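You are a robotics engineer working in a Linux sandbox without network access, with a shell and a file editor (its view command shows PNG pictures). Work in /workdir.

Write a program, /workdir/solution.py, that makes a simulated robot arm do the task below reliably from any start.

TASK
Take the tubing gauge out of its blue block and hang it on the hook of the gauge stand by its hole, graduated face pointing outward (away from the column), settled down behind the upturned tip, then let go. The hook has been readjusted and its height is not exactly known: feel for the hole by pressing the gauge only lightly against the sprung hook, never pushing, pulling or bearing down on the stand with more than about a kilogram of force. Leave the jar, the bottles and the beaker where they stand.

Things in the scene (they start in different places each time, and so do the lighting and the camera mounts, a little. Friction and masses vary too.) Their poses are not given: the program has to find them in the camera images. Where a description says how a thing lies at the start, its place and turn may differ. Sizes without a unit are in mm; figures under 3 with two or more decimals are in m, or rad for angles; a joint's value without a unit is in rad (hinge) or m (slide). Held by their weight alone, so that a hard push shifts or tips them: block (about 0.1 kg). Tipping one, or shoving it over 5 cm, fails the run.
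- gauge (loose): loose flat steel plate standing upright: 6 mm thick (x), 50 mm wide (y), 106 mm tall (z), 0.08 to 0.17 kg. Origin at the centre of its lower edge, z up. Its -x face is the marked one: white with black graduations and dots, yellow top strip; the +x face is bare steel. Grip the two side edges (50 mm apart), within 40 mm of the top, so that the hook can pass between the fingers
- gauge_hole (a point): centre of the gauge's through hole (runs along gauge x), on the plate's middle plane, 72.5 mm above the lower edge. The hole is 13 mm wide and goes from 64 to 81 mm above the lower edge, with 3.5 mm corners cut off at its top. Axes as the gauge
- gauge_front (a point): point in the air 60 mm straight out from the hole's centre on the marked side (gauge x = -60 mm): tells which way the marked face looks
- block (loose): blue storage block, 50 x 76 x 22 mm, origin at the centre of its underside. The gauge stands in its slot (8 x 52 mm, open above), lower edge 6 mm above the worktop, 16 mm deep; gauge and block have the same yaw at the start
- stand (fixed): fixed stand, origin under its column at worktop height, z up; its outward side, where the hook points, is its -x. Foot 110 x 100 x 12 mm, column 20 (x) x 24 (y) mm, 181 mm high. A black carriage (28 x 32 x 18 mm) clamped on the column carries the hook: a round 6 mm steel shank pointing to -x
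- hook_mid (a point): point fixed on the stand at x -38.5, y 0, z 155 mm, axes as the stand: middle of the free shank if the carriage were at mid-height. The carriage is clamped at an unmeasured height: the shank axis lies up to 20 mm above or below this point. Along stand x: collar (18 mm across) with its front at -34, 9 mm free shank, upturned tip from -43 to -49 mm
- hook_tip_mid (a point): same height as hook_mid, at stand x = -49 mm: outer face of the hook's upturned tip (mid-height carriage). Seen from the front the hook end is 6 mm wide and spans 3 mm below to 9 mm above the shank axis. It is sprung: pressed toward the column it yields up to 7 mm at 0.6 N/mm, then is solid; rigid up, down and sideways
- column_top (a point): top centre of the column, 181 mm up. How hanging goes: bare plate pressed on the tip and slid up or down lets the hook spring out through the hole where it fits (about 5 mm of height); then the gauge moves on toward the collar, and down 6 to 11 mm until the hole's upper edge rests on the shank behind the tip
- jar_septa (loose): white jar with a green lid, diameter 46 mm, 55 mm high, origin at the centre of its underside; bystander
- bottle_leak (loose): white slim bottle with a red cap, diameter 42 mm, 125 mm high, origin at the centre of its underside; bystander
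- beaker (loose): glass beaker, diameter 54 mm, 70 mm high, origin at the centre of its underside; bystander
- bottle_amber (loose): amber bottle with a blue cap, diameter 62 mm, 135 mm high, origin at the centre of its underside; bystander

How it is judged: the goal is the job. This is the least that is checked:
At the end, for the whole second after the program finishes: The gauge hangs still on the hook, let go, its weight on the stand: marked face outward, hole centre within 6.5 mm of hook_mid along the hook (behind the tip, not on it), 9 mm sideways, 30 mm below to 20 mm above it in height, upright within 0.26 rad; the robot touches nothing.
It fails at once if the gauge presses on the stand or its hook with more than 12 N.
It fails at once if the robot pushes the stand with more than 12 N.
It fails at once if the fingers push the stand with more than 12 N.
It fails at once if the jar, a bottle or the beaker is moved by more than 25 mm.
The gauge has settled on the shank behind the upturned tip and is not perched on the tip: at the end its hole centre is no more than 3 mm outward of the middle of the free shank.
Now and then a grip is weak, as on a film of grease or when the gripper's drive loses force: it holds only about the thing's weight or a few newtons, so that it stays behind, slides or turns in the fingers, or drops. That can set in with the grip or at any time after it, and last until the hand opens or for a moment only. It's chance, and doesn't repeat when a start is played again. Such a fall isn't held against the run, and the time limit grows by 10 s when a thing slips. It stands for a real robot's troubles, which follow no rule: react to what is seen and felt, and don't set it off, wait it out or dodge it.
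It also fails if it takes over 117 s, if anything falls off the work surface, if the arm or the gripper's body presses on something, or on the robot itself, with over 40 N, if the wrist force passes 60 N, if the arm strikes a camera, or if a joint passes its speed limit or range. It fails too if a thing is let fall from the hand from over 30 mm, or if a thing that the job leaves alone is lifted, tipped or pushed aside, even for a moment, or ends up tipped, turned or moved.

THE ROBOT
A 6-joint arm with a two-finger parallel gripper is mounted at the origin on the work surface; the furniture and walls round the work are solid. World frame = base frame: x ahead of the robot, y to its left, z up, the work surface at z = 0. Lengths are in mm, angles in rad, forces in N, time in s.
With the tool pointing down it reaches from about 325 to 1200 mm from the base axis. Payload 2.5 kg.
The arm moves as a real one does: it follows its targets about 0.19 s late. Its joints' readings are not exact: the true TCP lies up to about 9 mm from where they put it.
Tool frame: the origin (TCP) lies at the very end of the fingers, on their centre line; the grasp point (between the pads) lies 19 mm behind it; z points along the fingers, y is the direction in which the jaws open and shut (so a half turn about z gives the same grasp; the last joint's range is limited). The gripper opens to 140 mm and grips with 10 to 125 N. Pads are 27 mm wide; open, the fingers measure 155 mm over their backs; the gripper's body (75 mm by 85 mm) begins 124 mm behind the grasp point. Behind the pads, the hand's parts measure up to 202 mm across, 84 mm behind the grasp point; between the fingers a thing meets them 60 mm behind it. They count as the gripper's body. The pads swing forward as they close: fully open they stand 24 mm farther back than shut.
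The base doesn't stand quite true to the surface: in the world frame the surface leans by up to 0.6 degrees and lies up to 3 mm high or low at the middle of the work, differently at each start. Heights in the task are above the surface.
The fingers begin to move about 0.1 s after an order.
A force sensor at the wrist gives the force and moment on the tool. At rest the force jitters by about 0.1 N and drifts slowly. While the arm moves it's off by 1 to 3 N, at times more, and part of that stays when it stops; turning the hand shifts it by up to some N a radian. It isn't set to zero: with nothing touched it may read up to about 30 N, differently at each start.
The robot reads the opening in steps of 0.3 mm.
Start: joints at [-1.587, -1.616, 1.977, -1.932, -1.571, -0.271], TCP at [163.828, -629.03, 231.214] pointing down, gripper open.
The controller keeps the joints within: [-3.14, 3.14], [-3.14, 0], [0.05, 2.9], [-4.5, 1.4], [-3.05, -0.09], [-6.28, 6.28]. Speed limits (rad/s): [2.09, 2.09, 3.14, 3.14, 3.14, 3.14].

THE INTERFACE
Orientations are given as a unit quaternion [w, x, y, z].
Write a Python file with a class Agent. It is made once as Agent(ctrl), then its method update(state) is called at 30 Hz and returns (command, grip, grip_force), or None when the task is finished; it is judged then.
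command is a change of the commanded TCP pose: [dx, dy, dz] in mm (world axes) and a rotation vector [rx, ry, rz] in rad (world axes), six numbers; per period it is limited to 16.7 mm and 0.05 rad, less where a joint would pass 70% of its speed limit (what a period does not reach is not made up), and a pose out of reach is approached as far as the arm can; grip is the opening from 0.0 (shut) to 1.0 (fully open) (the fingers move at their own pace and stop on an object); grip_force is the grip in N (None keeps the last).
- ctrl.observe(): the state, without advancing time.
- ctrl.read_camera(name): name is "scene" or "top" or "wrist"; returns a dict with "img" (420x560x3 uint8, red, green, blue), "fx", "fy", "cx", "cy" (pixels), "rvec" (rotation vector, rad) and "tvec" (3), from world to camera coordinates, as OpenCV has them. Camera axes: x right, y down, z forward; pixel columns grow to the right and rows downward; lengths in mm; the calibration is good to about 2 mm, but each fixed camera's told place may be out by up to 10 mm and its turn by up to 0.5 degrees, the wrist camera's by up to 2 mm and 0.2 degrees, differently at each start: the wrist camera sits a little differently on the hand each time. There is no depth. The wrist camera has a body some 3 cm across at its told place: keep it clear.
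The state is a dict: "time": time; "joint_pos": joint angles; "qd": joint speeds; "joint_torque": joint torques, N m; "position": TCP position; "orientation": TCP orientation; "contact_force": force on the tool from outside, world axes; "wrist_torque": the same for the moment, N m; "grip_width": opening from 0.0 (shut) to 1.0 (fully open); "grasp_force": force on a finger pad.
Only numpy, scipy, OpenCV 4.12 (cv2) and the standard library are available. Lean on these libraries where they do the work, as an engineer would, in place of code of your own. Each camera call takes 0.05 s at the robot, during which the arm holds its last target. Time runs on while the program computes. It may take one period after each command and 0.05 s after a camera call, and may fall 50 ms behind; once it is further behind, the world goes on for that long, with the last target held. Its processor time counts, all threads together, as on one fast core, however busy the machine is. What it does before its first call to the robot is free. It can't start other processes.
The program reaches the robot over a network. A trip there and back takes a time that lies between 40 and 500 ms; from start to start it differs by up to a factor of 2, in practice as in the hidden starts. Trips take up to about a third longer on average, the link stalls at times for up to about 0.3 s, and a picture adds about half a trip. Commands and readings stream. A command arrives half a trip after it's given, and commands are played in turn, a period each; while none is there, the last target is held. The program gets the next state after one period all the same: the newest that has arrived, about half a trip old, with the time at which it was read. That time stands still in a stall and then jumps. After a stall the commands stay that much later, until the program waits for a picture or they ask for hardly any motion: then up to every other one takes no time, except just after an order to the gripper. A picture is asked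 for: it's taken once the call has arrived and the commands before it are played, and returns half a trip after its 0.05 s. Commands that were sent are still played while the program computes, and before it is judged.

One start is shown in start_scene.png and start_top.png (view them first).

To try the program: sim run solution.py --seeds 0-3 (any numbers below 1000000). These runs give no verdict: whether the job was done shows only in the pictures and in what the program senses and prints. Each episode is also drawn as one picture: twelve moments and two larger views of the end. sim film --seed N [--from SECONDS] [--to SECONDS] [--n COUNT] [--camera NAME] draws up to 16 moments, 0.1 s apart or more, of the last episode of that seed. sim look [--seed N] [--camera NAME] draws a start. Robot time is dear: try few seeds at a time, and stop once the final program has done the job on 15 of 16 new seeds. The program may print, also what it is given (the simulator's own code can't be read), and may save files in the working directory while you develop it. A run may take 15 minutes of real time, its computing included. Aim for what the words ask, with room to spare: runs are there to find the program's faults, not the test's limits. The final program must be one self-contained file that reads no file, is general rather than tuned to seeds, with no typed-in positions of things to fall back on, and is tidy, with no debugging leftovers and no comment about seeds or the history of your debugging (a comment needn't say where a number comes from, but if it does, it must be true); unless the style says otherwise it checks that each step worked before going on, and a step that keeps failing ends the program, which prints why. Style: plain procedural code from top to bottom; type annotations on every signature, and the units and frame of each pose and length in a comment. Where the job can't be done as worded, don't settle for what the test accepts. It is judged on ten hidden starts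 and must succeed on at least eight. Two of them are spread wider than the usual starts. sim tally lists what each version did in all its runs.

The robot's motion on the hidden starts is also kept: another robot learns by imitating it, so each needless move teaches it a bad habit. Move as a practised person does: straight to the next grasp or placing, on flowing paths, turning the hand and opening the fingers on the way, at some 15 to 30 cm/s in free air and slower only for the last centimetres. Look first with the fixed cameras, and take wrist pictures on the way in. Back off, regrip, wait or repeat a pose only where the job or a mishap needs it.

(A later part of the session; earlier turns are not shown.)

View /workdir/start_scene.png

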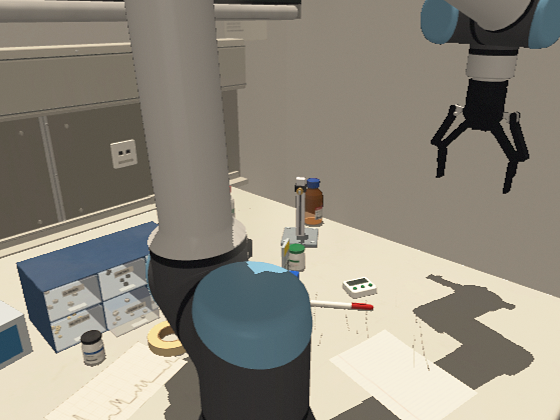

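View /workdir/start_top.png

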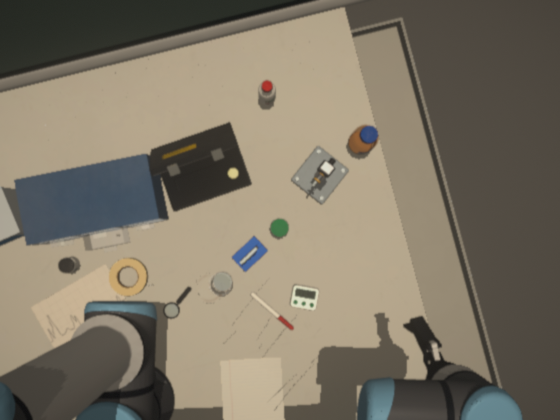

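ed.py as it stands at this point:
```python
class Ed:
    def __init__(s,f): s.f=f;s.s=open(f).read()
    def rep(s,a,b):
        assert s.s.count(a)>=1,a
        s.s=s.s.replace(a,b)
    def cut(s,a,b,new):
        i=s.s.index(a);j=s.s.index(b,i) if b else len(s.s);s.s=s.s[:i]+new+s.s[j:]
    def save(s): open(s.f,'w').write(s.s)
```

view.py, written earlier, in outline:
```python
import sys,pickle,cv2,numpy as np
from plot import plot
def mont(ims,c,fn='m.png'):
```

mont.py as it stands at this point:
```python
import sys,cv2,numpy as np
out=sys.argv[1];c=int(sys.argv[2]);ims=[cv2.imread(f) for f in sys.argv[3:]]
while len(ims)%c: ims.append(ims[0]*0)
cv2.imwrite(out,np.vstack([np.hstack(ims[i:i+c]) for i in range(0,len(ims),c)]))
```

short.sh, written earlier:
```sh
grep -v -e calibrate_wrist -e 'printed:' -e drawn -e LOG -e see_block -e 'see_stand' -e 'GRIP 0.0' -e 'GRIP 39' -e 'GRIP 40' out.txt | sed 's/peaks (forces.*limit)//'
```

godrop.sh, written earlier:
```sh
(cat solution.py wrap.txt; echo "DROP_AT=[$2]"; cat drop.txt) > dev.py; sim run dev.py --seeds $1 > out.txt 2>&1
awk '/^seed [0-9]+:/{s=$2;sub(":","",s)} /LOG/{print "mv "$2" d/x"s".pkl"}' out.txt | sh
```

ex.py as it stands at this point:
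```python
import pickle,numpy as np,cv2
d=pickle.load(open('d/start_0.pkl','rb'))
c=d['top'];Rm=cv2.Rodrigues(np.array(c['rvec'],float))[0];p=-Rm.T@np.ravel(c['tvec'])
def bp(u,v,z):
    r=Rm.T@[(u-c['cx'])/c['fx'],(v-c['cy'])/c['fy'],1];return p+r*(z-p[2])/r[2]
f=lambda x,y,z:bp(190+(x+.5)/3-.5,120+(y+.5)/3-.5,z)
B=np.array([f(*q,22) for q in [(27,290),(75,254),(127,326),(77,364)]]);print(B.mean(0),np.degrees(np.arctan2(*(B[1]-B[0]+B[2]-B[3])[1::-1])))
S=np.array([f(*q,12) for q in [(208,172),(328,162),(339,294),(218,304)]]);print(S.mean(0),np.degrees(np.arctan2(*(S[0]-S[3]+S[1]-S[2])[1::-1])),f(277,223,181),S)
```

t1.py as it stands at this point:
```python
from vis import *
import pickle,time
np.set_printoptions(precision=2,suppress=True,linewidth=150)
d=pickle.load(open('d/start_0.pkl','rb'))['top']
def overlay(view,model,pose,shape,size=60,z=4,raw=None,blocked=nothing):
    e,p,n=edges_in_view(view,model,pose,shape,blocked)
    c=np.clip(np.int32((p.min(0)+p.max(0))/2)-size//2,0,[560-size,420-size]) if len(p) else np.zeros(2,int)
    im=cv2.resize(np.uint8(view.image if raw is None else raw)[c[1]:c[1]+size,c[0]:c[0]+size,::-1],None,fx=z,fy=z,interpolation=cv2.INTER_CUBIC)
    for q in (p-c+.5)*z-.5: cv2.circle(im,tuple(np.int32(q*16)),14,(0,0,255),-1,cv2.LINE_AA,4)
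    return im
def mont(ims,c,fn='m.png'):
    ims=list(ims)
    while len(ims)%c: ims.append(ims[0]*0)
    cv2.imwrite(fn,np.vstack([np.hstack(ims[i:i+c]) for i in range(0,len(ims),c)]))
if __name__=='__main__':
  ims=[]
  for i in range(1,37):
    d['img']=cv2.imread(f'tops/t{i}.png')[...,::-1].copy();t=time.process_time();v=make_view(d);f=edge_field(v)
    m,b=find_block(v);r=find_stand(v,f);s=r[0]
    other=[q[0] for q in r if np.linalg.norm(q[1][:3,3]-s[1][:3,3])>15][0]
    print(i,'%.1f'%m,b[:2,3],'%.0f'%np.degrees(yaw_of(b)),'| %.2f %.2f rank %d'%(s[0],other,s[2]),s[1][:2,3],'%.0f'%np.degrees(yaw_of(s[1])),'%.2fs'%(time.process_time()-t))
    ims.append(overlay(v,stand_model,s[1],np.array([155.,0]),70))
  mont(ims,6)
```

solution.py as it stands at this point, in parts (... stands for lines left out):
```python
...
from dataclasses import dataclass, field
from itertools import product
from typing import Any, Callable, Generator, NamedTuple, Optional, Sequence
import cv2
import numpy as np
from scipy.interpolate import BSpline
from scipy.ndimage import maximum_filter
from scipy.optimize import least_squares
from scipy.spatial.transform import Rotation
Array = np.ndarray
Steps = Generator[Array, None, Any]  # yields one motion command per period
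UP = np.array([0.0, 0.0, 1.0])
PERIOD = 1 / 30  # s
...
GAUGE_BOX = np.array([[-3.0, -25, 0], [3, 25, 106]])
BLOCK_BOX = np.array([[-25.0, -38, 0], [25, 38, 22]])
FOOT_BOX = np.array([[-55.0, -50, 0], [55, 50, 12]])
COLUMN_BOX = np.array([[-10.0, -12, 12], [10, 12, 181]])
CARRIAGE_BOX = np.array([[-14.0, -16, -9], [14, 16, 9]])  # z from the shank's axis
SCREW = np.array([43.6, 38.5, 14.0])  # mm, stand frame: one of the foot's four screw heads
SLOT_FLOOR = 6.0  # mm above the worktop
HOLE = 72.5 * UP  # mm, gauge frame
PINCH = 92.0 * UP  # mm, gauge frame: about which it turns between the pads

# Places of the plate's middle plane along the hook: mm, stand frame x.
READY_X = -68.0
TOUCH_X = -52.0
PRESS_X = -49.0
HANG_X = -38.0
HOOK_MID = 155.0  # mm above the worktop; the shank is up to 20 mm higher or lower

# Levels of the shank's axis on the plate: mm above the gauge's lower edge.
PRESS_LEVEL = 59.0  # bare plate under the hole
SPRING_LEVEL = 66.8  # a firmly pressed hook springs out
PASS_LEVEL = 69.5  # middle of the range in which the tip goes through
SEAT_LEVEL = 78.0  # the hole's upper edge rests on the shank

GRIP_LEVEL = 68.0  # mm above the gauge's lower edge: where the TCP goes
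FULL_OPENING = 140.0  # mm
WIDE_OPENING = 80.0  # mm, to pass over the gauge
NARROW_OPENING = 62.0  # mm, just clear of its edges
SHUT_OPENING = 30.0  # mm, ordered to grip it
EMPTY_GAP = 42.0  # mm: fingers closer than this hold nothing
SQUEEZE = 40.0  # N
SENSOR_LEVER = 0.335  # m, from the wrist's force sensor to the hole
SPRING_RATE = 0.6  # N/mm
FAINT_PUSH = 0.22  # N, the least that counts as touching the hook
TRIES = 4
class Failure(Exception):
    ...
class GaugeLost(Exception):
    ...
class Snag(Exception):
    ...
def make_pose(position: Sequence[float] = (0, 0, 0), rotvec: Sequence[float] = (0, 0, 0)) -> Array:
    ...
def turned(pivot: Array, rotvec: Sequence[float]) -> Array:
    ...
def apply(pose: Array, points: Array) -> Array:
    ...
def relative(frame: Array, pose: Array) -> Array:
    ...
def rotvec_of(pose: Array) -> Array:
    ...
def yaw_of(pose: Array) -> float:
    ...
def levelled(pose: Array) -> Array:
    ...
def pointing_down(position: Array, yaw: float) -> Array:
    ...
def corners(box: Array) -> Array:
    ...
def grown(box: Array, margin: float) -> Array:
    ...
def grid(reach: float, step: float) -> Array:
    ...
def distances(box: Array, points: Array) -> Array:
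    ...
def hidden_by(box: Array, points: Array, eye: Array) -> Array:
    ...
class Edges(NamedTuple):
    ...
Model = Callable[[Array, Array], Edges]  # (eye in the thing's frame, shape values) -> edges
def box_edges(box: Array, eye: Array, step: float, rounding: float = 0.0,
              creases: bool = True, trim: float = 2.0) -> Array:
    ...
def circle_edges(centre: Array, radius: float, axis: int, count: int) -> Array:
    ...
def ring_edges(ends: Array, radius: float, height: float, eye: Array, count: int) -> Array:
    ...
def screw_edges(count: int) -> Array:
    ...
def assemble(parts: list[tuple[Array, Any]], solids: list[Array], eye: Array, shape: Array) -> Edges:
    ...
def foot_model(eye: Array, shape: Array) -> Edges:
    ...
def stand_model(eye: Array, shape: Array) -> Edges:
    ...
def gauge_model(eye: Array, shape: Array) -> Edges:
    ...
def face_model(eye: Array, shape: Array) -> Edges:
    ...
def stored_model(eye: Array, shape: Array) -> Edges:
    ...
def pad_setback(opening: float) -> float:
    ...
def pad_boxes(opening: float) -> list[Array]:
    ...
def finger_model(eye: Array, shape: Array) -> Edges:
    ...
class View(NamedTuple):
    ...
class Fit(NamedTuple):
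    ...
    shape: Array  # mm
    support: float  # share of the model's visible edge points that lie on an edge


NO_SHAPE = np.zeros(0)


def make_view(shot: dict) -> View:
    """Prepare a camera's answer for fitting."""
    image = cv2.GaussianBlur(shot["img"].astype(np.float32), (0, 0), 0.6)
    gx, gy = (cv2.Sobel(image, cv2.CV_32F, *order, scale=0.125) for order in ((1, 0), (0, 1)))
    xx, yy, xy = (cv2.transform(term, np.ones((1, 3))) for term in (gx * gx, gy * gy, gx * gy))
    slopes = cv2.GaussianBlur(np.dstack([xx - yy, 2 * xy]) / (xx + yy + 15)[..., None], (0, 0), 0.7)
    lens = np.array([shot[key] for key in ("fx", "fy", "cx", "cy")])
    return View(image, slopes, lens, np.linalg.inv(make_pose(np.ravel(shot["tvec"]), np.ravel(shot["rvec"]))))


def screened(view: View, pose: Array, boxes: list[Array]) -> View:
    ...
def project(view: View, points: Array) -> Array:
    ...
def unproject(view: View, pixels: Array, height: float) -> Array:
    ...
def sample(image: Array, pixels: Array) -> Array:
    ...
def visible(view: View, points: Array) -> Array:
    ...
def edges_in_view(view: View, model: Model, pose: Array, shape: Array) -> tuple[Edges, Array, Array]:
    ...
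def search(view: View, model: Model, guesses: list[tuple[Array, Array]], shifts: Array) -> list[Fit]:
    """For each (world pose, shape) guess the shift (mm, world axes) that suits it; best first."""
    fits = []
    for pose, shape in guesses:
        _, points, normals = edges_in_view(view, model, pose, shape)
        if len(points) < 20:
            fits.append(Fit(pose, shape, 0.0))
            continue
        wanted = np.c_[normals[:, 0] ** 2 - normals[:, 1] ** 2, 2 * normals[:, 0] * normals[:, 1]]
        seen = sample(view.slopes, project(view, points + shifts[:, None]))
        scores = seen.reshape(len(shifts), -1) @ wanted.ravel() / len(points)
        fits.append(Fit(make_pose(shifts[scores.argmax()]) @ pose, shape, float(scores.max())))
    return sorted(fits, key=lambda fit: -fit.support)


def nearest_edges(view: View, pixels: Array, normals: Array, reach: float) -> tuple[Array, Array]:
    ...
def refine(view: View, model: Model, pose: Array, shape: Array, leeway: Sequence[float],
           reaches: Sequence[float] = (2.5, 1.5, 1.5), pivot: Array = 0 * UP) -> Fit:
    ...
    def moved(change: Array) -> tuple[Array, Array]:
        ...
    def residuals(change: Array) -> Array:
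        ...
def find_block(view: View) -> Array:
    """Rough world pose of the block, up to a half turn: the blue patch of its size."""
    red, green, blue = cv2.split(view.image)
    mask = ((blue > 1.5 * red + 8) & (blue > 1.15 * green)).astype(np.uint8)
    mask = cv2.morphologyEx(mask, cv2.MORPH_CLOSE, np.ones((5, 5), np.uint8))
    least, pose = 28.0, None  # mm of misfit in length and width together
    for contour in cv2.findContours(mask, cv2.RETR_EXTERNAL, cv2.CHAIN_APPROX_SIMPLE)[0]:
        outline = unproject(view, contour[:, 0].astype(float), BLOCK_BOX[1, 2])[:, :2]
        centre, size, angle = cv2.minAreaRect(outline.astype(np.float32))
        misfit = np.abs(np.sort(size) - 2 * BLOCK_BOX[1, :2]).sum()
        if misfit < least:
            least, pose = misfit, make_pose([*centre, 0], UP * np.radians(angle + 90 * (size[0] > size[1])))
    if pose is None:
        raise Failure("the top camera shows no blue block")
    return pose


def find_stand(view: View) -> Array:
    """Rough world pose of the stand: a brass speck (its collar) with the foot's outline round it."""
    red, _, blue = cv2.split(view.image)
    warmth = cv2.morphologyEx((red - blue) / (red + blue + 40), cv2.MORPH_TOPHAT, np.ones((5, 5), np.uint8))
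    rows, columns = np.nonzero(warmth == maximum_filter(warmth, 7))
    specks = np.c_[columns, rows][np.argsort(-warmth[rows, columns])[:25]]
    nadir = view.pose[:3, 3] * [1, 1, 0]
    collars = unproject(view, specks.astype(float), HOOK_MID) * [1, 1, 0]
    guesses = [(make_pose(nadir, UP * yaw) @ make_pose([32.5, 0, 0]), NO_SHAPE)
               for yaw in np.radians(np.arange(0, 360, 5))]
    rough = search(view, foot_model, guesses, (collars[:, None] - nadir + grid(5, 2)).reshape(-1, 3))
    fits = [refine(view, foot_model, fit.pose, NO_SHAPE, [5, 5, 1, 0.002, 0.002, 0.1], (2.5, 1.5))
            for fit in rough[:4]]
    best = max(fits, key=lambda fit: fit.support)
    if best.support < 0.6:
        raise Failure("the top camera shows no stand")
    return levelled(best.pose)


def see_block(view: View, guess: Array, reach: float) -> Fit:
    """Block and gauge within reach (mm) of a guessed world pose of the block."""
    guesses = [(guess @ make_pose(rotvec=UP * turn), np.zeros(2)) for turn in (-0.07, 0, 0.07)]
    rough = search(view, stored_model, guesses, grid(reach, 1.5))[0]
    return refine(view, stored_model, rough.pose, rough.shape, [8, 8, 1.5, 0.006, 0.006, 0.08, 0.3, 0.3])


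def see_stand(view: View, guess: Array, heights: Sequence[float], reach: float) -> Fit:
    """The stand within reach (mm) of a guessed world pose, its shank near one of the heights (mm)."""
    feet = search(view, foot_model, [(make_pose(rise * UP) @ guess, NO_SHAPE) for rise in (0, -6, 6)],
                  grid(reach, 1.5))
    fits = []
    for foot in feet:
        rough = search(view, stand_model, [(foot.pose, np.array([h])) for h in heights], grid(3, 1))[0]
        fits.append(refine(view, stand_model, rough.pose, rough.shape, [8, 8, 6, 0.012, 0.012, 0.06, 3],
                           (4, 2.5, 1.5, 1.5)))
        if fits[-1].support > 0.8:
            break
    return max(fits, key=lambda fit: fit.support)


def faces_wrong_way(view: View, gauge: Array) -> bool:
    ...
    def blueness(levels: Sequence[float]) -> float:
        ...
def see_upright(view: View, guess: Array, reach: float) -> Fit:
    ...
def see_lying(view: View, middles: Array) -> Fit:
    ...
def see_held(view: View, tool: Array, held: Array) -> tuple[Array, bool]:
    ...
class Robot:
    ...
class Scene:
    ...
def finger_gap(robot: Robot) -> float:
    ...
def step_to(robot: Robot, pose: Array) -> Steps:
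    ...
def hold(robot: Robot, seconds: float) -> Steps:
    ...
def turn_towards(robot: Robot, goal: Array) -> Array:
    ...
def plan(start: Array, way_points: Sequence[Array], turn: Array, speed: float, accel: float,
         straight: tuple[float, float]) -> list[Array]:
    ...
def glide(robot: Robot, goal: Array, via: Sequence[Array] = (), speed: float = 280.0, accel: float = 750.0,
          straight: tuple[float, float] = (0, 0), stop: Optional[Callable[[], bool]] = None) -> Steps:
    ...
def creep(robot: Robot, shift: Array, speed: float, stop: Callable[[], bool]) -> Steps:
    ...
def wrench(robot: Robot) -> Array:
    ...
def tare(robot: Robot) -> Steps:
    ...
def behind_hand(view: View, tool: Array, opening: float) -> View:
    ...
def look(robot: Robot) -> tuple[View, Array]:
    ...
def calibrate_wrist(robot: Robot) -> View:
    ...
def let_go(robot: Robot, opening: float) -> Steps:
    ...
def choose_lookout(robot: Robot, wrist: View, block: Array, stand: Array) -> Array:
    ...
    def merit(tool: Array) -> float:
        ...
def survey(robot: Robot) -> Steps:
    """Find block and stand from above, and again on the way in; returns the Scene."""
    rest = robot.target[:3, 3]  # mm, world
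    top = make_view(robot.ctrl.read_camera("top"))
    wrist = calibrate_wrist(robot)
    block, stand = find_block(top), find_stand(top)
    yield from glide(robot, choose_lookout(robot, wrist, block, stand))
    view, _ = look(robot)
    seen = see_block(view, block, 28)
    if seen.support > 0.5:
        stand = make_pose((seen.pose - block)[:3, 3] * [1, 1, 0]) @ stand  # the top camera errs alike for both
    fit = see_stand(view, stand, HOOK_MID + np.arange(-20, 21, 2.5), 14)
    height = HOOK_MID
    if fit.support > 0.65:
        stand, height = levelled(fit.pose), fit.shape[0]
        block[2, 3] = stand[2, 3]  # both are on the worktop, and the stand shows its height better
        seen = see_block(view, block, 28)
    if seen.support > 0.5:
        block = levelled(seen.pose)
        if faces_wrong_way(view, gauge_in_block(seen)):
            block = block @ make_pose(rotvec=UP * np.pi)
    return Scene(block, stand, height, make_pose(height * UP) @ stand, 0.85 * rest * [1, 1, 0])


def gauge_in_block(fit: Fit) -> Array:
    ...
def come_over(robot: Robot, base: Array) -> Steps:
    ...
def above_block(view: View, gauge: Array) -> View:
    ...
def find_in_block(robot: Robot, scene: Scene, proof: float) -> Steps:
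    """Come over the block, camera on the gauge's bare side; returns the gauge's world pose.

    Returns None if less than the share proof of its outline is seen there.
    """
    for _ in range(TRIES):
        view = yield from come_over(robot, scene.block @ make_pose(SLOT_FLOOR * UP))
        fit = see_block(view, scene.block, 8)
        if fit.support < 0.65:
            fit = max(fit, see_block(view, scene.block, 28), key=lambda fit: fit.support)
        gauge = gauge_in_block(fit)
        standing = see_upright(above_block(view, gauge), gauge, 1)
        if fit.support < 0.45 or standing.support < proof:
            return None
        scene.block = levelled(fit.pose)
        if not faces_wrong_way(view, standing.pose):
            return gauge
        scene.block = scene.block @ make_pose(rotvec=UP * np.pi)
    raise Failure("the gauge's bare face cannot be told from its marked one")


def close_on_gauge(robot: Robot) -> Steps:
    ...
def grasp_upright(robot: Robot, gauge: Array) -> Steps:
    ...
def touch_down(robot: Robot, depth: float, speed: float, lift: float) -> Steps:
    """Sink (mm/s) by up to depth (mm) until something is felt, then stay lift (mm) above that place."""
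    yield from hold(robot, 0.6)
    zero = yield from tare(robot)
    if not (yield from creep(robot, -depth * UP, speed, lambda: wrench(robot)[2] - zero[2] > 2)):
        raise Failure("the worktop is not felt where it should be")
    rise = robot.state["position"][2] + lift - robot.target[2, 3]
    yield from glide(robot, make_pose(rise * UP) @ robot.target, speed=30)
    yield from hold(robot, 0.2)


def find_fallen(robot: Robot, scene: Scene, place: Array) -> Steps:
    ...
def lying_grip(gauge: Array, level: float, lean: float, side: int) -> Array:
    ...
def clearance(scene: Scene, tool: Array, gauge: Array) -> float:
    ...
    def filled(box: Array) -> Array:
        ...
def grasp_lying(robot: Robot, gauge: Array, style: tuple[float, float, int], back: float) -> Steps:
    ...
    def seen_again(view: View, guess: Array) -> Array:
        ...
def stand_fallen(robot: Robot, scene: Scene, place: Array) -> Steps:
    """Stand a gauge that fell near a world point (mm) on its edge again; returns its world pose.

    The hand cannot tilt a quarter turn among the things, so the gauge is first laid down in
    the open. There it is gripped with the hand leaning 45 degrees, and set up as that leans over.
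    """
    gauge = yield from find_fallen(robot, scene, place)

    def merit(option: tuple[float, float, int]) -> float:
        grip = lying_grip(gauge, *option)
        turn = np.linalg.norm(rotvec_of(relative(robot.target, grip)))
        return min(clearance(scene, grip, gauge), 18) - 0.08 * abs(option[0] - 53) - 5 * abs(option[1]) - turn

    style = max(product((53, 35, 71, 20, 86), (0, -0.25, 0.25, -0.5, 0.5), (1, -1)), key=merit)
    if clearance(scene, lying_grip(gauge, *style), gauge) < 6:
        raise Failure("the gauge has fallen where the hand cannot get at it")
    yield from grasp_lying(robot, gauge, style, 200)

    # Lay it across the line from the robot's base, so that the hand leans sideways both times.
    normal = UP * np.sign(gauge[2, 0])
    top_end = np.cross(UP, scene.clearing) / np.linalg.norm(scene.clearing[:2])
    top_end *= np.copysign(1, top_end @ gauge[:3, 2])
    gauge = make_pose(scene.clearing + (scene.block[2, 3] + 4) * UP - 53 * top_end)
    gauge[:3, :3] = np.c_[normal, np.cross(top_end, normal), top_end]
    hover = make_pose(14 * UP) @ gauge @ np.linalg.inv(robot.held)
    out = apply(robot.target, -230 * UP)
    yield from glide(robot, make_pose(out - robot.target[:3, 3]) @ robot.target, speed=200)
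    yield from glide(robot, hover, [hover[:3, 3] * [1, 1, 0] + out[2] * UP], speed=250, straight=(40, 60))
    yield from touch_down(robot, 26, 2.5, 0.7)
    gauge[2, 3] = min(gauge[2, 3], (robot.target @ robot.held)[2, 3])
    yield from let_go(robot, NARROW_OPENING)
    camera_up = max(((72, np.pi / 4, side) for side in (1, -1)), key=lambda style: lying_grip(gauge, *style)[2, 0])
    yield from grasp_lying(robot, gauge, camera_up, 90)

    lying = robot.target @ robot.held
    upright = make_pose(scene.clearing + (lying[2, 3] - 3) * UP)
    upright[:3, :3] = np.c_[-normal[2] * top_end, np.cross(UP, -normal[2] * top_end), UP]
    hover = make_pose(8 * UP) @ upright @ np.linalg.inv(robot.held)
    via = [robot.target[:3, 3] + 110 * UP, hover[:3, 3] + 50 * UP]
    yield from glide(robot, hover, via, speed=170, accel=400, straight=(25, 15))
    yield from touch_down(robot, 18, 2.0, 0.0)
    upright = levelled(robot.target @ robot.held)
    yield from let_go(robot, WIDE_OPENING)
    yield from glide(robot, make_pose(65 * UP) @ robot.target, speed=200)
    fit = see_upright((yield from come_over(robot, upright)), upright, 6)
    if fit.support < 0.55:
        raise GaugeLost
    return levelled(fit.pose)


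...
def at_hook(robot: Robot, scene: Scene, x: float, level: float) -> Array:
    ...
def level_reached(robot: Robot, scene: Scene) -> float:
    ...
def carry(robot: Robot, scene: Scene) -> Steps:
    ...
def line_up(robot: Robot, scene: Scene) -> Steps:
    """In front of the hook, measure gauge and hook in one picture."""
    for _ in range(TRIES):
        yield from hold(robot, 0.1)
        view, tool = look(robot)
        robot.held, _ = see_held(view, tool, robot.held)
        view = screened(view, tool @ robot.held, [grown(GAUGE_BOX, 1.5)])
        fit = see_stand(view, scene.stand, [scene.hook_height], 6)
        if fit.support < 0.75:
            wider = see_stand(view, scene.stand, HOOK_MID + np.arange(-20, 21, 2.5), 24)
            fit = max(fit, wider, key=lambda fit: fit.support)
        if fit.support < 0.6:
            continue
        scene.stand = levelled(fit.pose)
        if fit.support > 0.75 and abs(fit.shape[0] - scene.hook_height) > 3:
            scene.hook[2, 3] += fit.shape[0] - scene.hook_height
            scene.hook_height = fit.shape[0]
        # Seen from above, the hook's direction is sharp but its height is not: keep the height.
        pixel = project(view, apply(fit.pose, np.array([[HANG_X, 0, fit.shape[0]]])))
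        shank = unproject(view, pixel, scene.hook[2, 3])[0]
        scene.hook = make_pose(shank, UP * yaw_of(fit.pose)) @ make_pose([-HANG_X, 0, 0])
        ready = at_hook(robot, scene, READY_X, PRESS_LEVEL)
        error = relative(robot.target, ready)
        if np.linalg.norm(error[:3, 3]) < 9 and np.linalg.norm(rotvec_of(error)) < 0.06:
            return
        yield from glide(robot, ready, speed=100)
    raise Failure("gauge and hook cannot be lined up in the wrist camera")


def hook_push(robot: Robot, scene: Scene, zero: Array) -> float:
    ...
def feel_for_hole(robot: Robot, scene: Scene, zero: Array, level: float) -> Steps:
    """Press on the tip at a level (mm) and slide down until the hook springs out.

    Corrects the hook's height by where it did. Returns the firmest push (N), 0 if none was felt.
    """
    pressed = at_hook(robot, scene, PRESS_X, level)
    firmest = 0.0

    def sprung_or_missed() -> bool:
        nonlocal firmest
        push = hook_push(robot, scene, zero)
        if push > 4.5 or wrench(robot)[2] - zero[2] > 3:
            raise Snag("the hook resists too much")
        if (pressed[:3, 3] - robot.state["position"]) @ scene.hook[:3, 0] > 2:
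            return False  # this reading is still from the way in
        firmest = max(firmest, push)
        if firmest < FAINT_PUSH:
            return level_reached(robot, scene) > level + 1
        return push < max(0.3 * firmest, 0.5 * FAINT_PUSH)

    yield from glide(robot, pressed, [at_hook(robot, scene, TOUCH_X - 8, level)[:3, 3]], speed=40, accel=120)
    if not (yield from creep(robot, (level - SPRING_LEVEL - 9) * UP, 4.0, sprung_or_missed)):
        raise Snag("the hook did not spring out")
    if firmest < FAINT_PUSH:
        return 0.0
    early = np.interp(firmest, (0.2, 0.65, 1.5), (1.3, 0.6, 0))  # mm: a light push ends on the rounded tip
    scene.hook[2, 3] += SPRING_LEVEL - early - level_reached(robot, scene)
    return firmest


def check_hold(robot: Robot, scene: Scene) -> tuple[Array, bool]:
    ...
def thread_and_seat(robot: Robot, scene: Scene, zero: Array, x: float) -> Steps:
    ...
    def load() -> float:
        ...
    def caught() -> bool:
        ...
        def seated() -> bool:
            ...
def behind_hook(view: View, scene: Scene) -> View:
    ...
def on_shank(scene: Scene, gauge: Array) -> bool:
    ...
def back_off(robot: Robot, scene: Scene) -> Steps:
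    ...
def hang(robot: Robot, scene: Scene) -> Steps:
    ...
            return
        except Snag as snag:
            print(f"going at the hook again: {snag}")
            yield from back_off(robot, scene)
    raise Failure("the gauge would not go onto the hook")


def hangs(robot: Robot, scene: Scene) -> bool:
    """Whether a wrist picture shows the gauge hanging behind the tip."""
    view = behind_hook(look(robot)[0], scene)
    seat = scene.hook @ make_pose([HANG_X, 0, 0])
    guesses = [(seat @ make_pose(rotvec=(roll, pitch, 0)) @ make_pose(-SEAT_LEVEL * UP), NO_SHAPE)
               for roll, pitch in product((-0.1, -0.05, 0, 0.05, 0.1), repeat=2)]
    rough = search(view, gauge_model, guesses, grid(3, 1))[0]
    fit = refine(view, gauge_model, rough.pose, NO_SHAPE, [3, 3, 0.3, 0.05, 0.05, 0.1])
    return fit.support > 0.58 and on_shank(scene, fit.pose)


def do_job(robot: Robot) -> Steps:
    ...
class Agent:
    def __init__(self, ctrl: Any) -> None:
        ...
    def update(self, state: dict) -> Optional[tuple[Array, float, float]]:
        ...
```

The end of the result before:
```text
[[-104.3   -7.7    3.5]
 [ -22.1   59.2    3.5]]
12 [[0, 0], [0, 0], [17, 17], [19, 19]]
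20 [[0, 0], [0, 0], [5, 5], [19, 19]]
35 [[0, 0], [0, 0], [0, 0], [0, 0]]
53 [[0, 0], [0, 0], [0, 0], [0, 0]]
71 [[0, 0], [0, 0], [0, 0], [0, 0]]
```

```bash
cd /workdir; sed -i 's/product((53, 35, 71, 20, 86), (0, -0.25, 0.25, -0.5, 0.5), (1, -1))/product((53, 35, 71, 22, 84, 14, 92), (0, -0.3, 0.3, -0.6, 0.6), (1, -1))/' part_b.py; cat part_a.py part_b.py > solution.py; bash godrop.sh 3-4 70; bash short.sh; bash godrop.sh 5 1; bash short.sh;  bash godrop.sh 11 5; bash short.sh; bash godrop.sh 13 185; bash short.sh
```

```text
seed 3: ran (75.4 s, 3.53 s of it while the program computed)
  : {'wrist_N': 14.88, 'joint_speed': 0.59}
     9.20   held [0.06 0.24 0.09] pitch -0.1 False ['0.84', '0.83', '0.85', '0.84']
     9.50 DROP ordered 70
    the gauge got away from the fingers
    11.70   hangs [ 512.37 -432.62   75.26] -13.2 [] 0.20
    12.88   lying [ 553.07 -346.34    5.29] [-0. -0. -1.] [ 0.72  0.69 -0.  ] 0.76 ['0.64', '0.65', '0.64', '0.63', '0.65', '0.66', '0.40', '0.40', '0.51', '0.51', '0.54', '0.54']
    16.69   lying [ 551.03 -351.47    5.29] [-0. -0. -1.] [ 0.7   0.71 -0.  ] 0.76 ['0.65', '0.63', '0.71', '0.65', '0.66', '0.64', '0.68', '0.66', '0.46', '0.50', '0.66', '0.65']
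    23.88   touch after 6.4 of 18 [-0.81 -1.36  2.19 -2.4  -1.57 -1.6 ]
    24.73   lying [ 550.11 -352.53    6.89] [-0. -0. -1.] [ 0.73  0.68 -0.  ] 0.69 ['0.50', '0.54', '0.47', '0.55', '0.55', '0.59', '0.40', '0.41', '0.11', '0.04', '0.32', '0.37']
    37.65   GRIP 45.1 gap 47.4
    37.68   touch after 17.5 of 26 [-1.6  -1.51  2.38 -2.44 -1.57 -1.9 ]
    41.42   lying [ 152.2  -530.81    2.42] [ 0.  0. -1.] [0.96 0.27 0.  ] 0.88 ['0.75', '0.77', '0.76', '0.73', '0.75', '0.78', '0.49', '0.36', '0.36', '0.36', '0.38', '0.32']
    50.17   touch after 10.6 of 18 [-1.12 -1.28  2.3  -2.42 -2.34 -4.46]
    51.02   lying [ 149.57 -531.86   -0.22] [ 0.  0. -1.] [0.96 0.26 0.  ] 0.82 ['0.46', '0.72', '0.62', '0.53', '0.54', '0.65', '0.43', '0.45', '0.26', '0.23', '0.30', '0.35']
    57.09   touch after 2.9 of 18 [-2.05 -1.45  2.22 -1.75 -1.01 -5.62]
    66.15   held [-0.27 -0.15 -1.01] pitch -0.3 False ['0.91']
    68.46   pop: height fix 5.0 push 1.02
    69.22   held [-0.27 -0.05 -0.82] pitch -0.2 False ['0.83', '0.83', '0.83', '0.83']
    72.49   seat 78.4
    73.87   hangs [ 518.6  -432.8    79.84] -13.9 [] 0.89
    the gauge hangs on the hook
      peak force at hook 4.2
seed 4: ran (65.43 s, 3.35 s of it while the program computed)
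  : {'wrist_N': 15.86, 'joint_speed': 0.39}
     8.30   held [0.14 0.07 0.45] pitch -0.3 False ['0.96']
     8.85 DROP ordered 70
     9.12   GRIP 17.7 gap 49.6
    the gauge got away from the fingers
    10.78   hangs [ 528.89 -410.2    81.73] -36.2 [] 0.39
    11.82   lying [ 483.18 -344.22    9.23] [ 0. -0.  1.] [-0.82  0.57  0.  ] 0.90 ['0.66', '0.65', '0.82', '0.90', '0.82', '0.87', '0.67', '0.64', '0.66', '0.65', '0.29', '0.29']
    14.59   lying [ 480.94 -342.64    9.21] [-0.  0.  1.] [-0.82  0.57 -0.  ] 0.89 ['0.84', '0.87', '0.84', '0.88', '0.73', '0.70', '0.26', '0.25', '0.84', '0.89', '0.27', '0.26']
    21.60   touch after 6.3 of 18 [-0.92 -1.47  2.31 -2.41 -1.57 -0.31]
    21.95   GRIP 38.2 gap 47.4
    22.32   lying [ 482.85 -343.75   10.87] [ 0. -0.  1.] [-0.82  0.57  0.  ] 0.93 ['0.82', '0.93', '0.17', '0.17', '0.80', '0.72', '0.21', '0.21', '0.16', '0.15', '0.13', '0.10']
    31.87   touch after 9.7 of 26 [-1.64 -1.53  2.37 -2.41 -1.57 -1.89]
    33.67   lying [ 137.19 -534.9     9.22] [0. 0. 1.] [-0.97 -0.25  0.  ] 0.94 ['0.90', '0.80', '0.92', '0.81', '0.90', '0.79', '0.93', '0.82', '0.34', '0.35', '0.94', '0.83']
    39.47   touch after 5.3 of 18 [-2.06 -1.36  2.24 -1.86 -1.03 -2.49]
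    39.81   GRIP 36.4 gap 46.6
    40.16   lying [ 136.93 -534.86   11.83] [0. 0. 1.] [-0.97 -0.26  0.  ] 0.79 ['0.72', '0.69', '0.70', '0.69', '0.75', '0.68', '0.78', '0.67', '0.75', '0.69', '0.79', '0.64']
    48.64   touch after 7.9 of 18 [-1.16 -1.41  2.28 -2.29 -2.35 -1.36]
    48.93   GRIP 27.9 gap 47.2
    52.68   GRIP 38.5 gap 48.8
    55.67   held [-0.07 -0.15  0.04] pitch 0.1 False ['0.96']
    58.94   pop: height fix 0.9 push 1.83
    59.57   held [-0.01 -0.06  0.24] pitch 0.2 False ['0.96']
    62.71   seat 78.5
    62.98   GRIP 18.3 gap 49.6
    63.98   hangs [ 541.51 -404.56   81.46] -35.7 [] 0.99
    the gauge hangs on the hook
      peak force at hook 3.5
2 run
seed 5: ran (20.3 s, 0.72 s of it while the program computed)
  : {'wrist_N': 9.97, 'joint_speed': 0.44}
     6.52 DROP ordered 1
     7.14   GRIP 41.8 gap 47.2
     9.09   held [ -0.23   0.16 -25.75] pitch 0.3 True ['0.36', '0.97', '0.97', '0.97']
    10.11   held [-0.02  0.01 -0.  ] pitch 0.0 False ['0.96']
    13.82   pop: height fix -1.3 push 2.00
    14.43   held [-0.03  0.01 -0.08] pitch -0.0 False ['0.97']
    17.57   seat 78.4
    17.87   GRIP 8.8 gap 49.6
    18.86   hangs [ 550.58 -411.41   76.25] -27.2 [] 0.99
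    the gauge hangs on the hook
      peak force at hook 3.4
1 run
seed 11: ran (23.32 s, 0.67 s of it while the program computed)
  : {'wrist_N': 11.45, 'joint_speed': 0.47}
     7.11 DROP ordered 5
     7.52   GRIP 17.3 gap 49.6
    the gauge got away from the fingers
    13.63   held [0.5  0.46 1.12] pitch -0.3 False ['0.96']
    16.53   pop: height fix 2.3 push 1.90
    17.24   held [0.31 0.12 0.71] pitch 0.1 False ['0.94']
    20.41   seat 78.4
    21.86   hangs [ 400.76 -438.8    84.06] -38.2 [] 0.99
    the gauge hangs on the hook
      peak force at hook 4.4
1 run
seed 13: ran (18.63 s, 0.71 s of it while the program computed)
  : {'wrist_N': 10.02, 'joint_speed': 0.42}
     7.78   GRIP 21.0 gap 49.3
     7.82   GRIP 9.1 gap 49.6
     7.88   GRIP 47.1 gap 48.0
     9.21   held [ 0.35  0.2  -3.69] pitch 0.2 True ['0.88']
    12.47   pop: height fix 0.6 push 1.85
    13.09   held [-0.05  0.03 -0.29] pitch -0.0 False ['0.92']
    13.45 DROP ordered 185
    14.24   GRIP 30.3 gap 48.5
    14.32   GRIP 41.6 gap 48.0
    14.52   GRIP 24.4 gap 48.8
    14.55   GRIP 18.5 gap 49.0
    15.82   held [-2.42 -0.07 -1.21] pitch 1.1 True ['0.82', '0.92', '0.92', '0.92']
    15.82   seat 77.4
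    17.20   hangs [ 530.22 -393.34   66.73] -28.1 [] 0.93
    the gauge hangs on the hook
      peak force at hook 3.1
1 run
```

```bash
cd /workdir; python3 - <<'E'
from ed import Ed
import re
e=Ed('part_a.py')
e.rep("WIDE_OPENING = 80.0","WIDE_OPENING = 74.0")
e.cut("    red, green, blue = cv2.split(view.image)\n    mask","    if pose is None",'''    red, green, blue = cv2.split(view.image)
    least, pose = 28.0, None  # mm of misfit in length and width together
    for ratio in (1.2, 1.5, 1.9):
        mask = ((blue > ratio * red + 8) & (blue > 1.15 * green)).astype(np.uint8)
        mask = cv2.morphologyEx(mask, cv2.MORPH_CLOSE, np.ones((5, 5), np.uint8))
        for contour in cv2.findContours(mask, cv2.RETR_EXTERNAL, cv2.CHAIN_APPROX_SIMPLE)[0]:
            outline = unproject(view, contour[:, 0].astype(float), BLOCK_BOX[1, 2])[:, :2]
            centre, size, angle = cv2.minAreaRect(outline.astype(np.float32))
            misfit = np.abs(np.sort(size) - 2 * BLOCK_BOX[1, :2]).sum()
            if misfit < least:
                least, pose = misfit, make_pose([*centre, 0], UP * np.radians(angle + 90 * (size[0] > size[1])))
''')
e.rep("for turn in (-0.07, 0, 0.07)]","for turn in (-0.12, -0.06, 0, 0.06, 0.12)]")
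e.rep("max(fits, key=lambda fit: fit.support)","best_of(*fits)")
e.rep('''def make_view(''','''def best_of(*fits: Fit) -> Fit:
    """The fit with the most support."""
    return fits[int(np.argmax([fit.support for fit in fits]))]


def make_view(''')
e.rep("return sorted(fits, key=lambda fit: -fit.support)","return [fits[index] for index in np.argsort([-fit.support for fit in fits])]")
e.rep("HOOK_MID = 155.0  # mm above the worktop; the shank is up to 20 mm higher or lower\n","\nHOOK_MID = 155.0  # mm above the worktop\nHOOK_HEIGHTS = HOOK_MID + np.arange(-20, 21, 2.5)  # mm: where the shank may have been clamped\n")
e.save()
e=Ed('part_b.py')
e.rep("HOOK_MID + np.arange(-20, 21, 2.5)","HOOK_HEIGHTS")
e.rep("fit = max(fit, see_block(view, scene.block, 28), key=lambda fit: fit.support)","fit = best_of(fit, see_block(view, scene.block, 28))")
e.rep('''            wider = see_stand(view, scene.stand, HOOK_HEIGHTS, 24)
            fit = max(fit, wider, key=lambda fit: fit.support)
''','''            fit = best_of(fit, see_stand(view, scene.stand, HOOK_HEIGHTS, 24))
''')
e.rep("(level - SPRING_LEVEL - 9) * UP","2 * (level - SPRING_LEVEL) * UP")
e.rep('''    upright = levelled(robot.target @ robot.held)
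''','')
e.rep("make_pose(8 * UP) @ upright","make_pose(11 * UP) @ upright");e.rep("touch_down(robot, 18, 2.0, 0.0)","touch_down(robot, 22, 2.5, 0.0)")
e.rep("fit = see_upright((yield from come_over(robot, upright)), upright, 6)","view = yield from come_over(robot, upright)\n    fit = see_upright(view, upright, 8)")
e.rep('''    camera_up = max(((72, np.pi / 4, side) for side in (1, -1)), key=lambda style: lying_grip(gauge, *style)[2, 0])
    yield from grasp_lying(robot, gauge, camera_up, 90)
''','''    camera_up = 1 if lying_grip(gauge, 72, np.pi / 4, 1)[2, 0] > 0 else -1
    yield from grasp_lying(robot, gauge, (72, np.pi / 4, camera_up), 90)
''')
e.rep('''    yield from hold(robot, 0.6)
    zero = yield from tare(robot)
    if not (yield from creep(robot, -depth * UP, speed, lambda: wrench(robot)[2] - zero[2] > 2)):''','''    def touched() -> bool:
        return wrench(robot)[2] - zero[2] > 2

    yield from hold(robot, 0.6)
    zero = yield from tare(robot)
    if not (yield from creep(robot, -depth * UP, speed, touched)):''')
e.cut("def hang(","def hangs(",'''def find_hole(robot: Robot, scene: Scene, zero: Array, level: float) -> Steps:
    """Get the tip into the hole, searching from a level (mm); returns the stand x (mm) to hang at."""
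    def resists() -> bool:
        return hook_push(robot, scene, zero) > 2 * FAINT_PUSH

    seen_height = scene.hook[2, 3]  # mm, world
    push = yield from feel_for_hole(robot, scene, zero, level)
    if push == 0:
        held, slipped = check_hold(robot, scene)
        if not slipped:
            raise Snag("the hook was not felt")
        # The grip is too weak to press with: the hole's height has to be taken from sight.
        robot.held[2, 3] += apply(held, HOLE)[2] - apply(robot.held, HOLE)[2]
    yield from glide(robot, at_hook(robot, scene, PRESS_X, PASS_LEVEL), speed=10, accel=100)
    held, slipped = check_hold(robot, scene)
    if not slipped and push > 1 and abs(scene.hook[2, 3] - seen_height) < 5:
        tip_error = PRESS_X - push / SPRING_RATE - TOUCH_X  # mm, stand x: the spring tells where the tip is
        return HANG_X + np.clip(tip_error, -1.5, 1.5)
    # The push may have ended because the gauge gave way: make sure slowly that the way is free.
    if slipped:
        robot.held = held
    if (yield from glide(robot, at_hook(robot, scene, HANG_X - 4, PASS_LEVEL), speed=4, accel=50, stop=resists)):
        raise Snag("the tip is not in the hole")
    return HANG_X


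def hang(robot: Robot, scene: Scene) -> Steps:
    """Get the gauge onto the shank; each new go searches a longer stretch of the plate."""
    for attempt in range(TRIES):
        seen_height = scene.hook[2, 3] - scene.hook_height  # mm, world z of the worktop
        try:
            yield from line_up(robot, scene)
            zero = yield from tare(robot)
            x = yield from find_hole(robot, scene, zero, PRESS_LEVEL - 5 * attempt)
            yield from thread_and_seat(robot, scene, zero, x)
            return
        except Snag as snag:
            print(f"backing off the hook: {snag}")
            yield from back_off(robot, scene)
            scene.hook[2, 3] = seen_height + scene.hook_height
    raise Failure("the gauge would not go onto the hook")


''')
e.rep("seen_height = scene.hook[2, 3] - scene.hook_height  # mm, world z of the worktop","worktop = scene.hook[2, 3] - scene.hook_height  # mm, world z")
e.rep("scene.hook[2, 3] = seen_height + scene.hook_height","scene.hook[2, 3] = worktop + scene.hook_height  # forget what that go seemed to feel")
e.save()
E
cat part_a.py part_b.py > solution.py
for s in $(seq 37 76); do f=$(sim look --seed $s --camera top | awk '{print $2}'); cp $f tops/t$s.png; done
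cat > off4.py <<'E'
import pickle,time,solution as S
from solution import *
from view import mont
d=pickle.load(open('d/start_0.pkl','rb'))['top'];ims=[];sup=[]
bo=S.best_of
def b2(*f): r=bo(*f);sup.append(r.support);return r
S.best_of=b2
for i in range(1,77):
    im=cv2.imread(f'tops/t{i}.png');d['img']=im[...,::-1].copy();v=make_view(d)
    try: b=find_block(v);s=find_stand(v)
    except Failure as e: print(i,e);continue
    for p,box,z in((b,BLOCK_BOX,22),(s,FOOT_BOX,12)):
        c=np.array([[box[0,0],box[0,1],z],[box[1,0],box[0,1],z],[box[1,0],box[1,1],z],[box[0,0],box[1,1],z]]);cv2.polylines(im,[np.int32(project(v,apply(p,c)).round())],True,(0,0,255))
    cv2.polylines(im,[np.int32(project(v,apply(s,np.array([[-55,0,12],[-90,0,12.]]))))],False,(0,255,0))
    ims.append(im[110:300,180:380])
print(np.round(sorted(sup)[:10],2));mont(ims,10)
E
OMP_NUM_THREADS=1 python3 off4.py
```

View /workdir/m.png

```text
45 the top camera shows no stand
[0.57 0.63 0.64 0.66 0.67 0.67 0.77 0.79 0.79 0.8 ]
```

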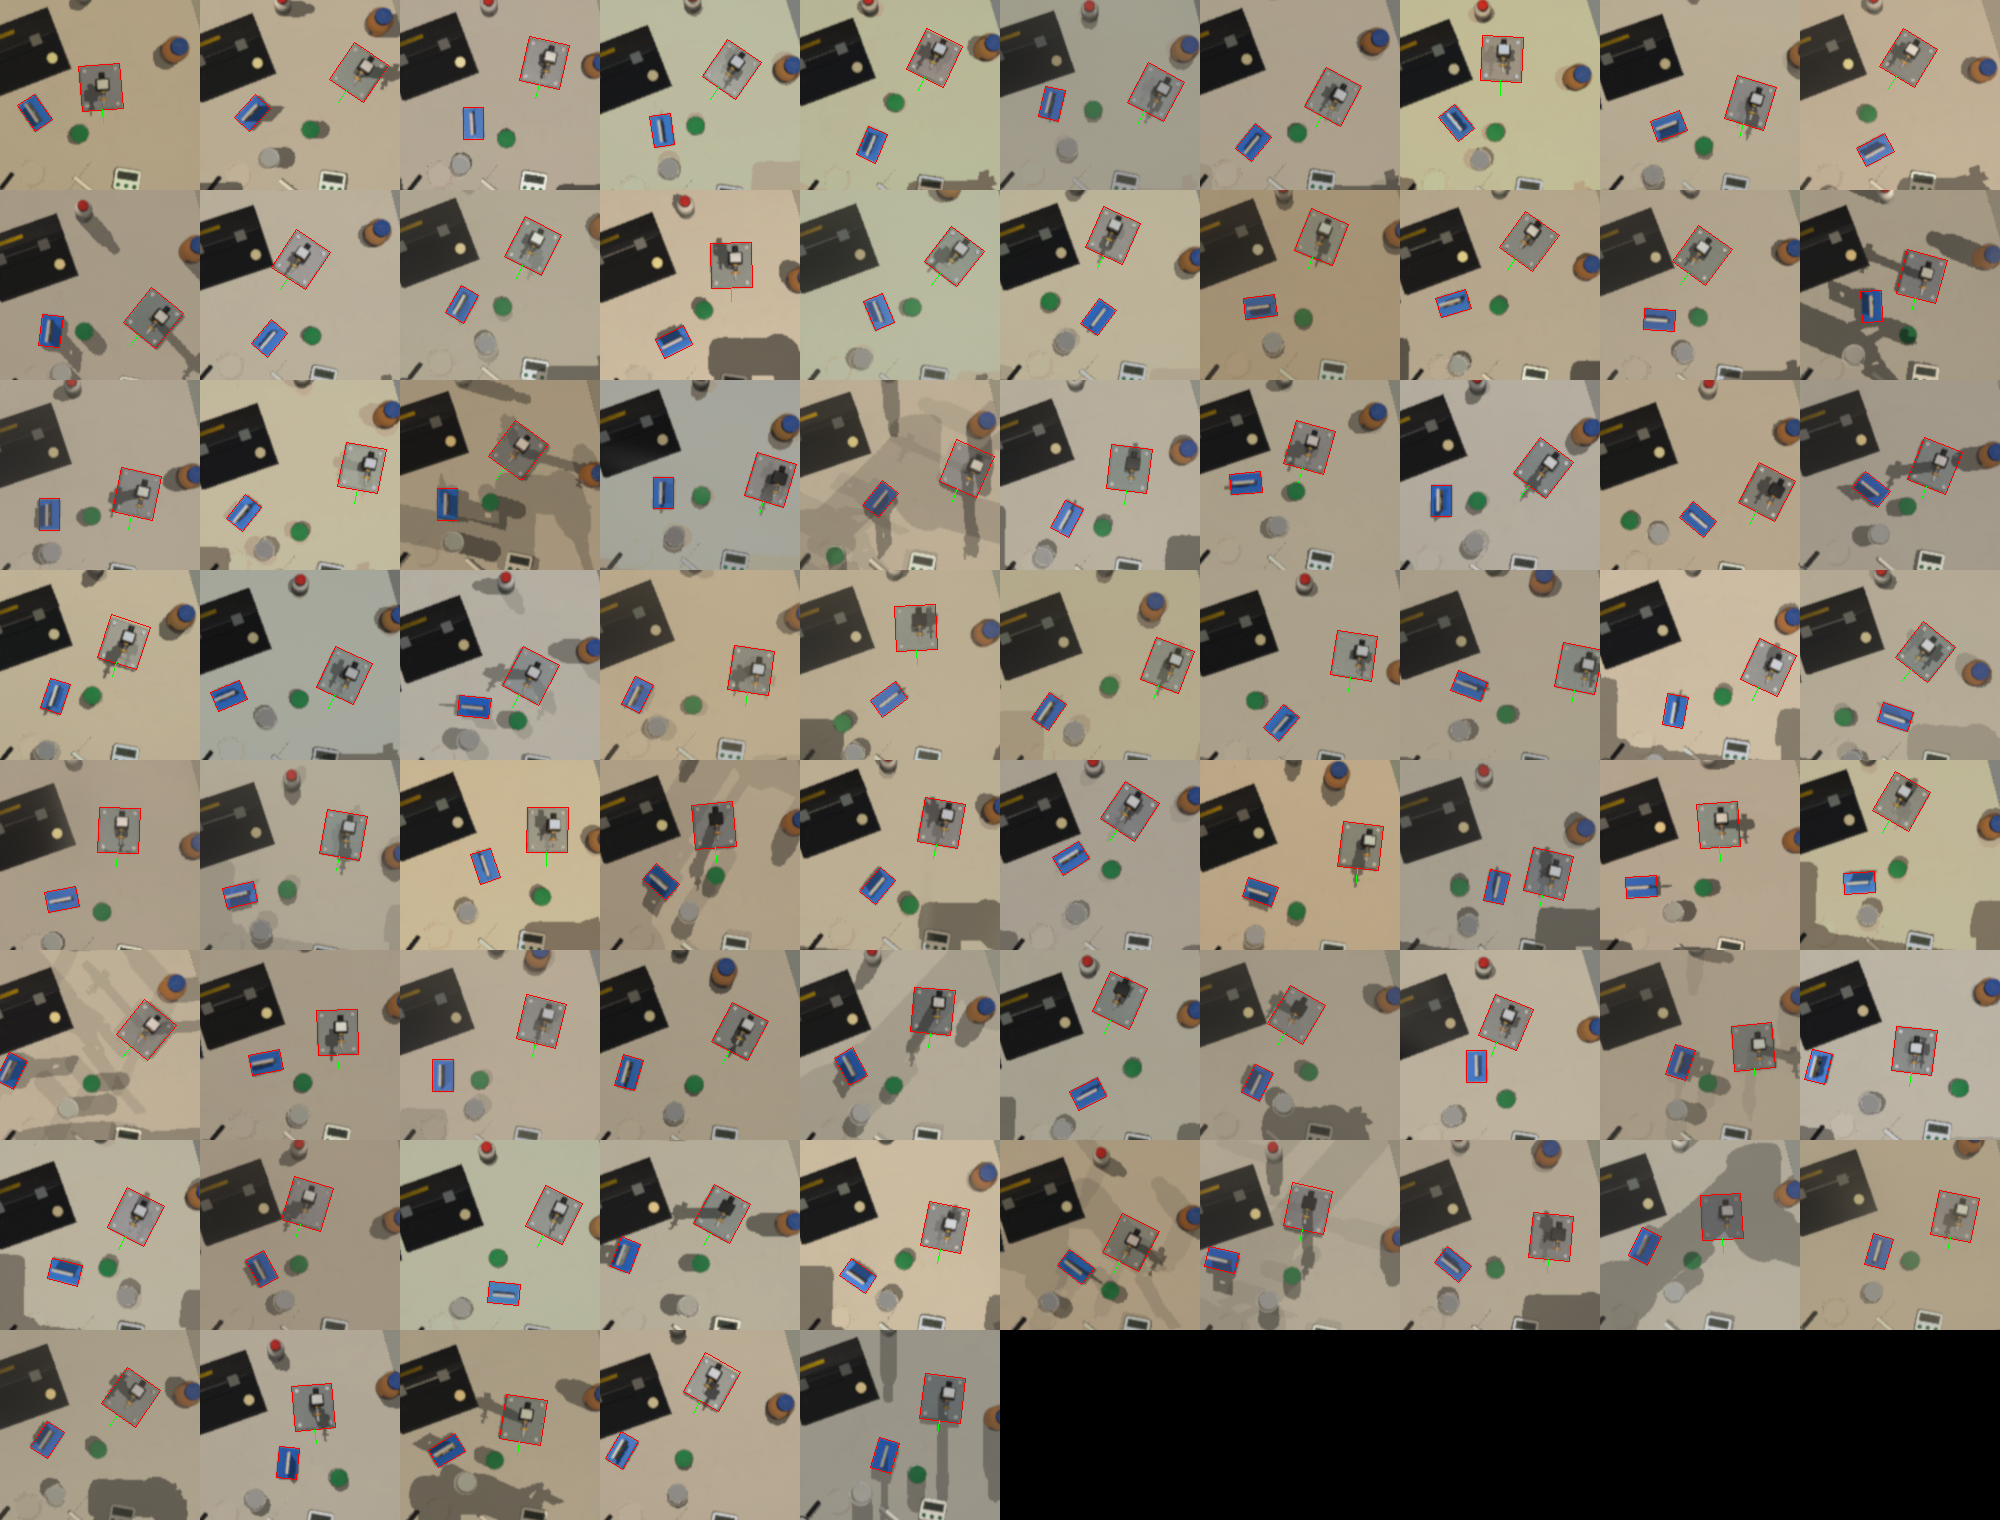

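```bash
cd /workdir; cat > off5.py <<'E'
import pickle,time,solution as S
from solution import *
from view import mont,crop
d=pickle.load(open('d/start_0.pkl','rb'))['top'];ims=[];res=[]
se=S.search
def s2(v,m,g,sh):
    r=se(v,m,g,sh);o=[f.support for f in r if np.linalg.norm((f.pose-r[0].pose)[:3,3])>15 or abs(rotvec_of(relative(f.pose,r[0].pose))[2])>.3][0];res.append([r[0].support,o]);return r
S.search=s2
bo=S.best_of
def b2(*f):
    r=bo(*f);res[-1]+=[r.support,i]
    if r.support<.75: ims.append(crop(d['img'],project(v,edges_in_view(v,foot_model,r.pose,NO_SHAPE)[1]),80,4))
    return r
S.best_of=b2
for i in range(1,77):
    im=cv2.imread(f'tops/t{i}.png');d['img']=im[...,::-1].copy();v=make_view(d)
    try: s=find_stand(v)
    except Failure as e: pass
res=np.array(res);print(res[np.argsort(res[:,0]-res[:,1])][:12].round(2));mont(ims,6)
E
OMP_NUM_THREADS=1 python3 off5.py
```

View /workdir/m.png

```text
[[ 0.47  0.4   0.83 42.  ]
 [ 0.48  0.39  0.87 57.  ]
 [ 0.48  0.38  0.64 75.  ]
 [ 0.52  0.42  0.83 74.  ]
 [ 0.5   0.37  0.63 68.  ]
 [ 0.52  0.39  0.93 36.  ]
 [ 0.53  0.39  0.91 14.  ]
 [ 0.54  0.37  0.8  38.  ]
 [ 0.52  0.36  0.66 25.  ]
 [ 0.56  0.39  0.77  5.  ]
 [ 0.56  0.38  0.8  56.  ]
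 [ 0.53  0.35  0.89 26.  ]]
```

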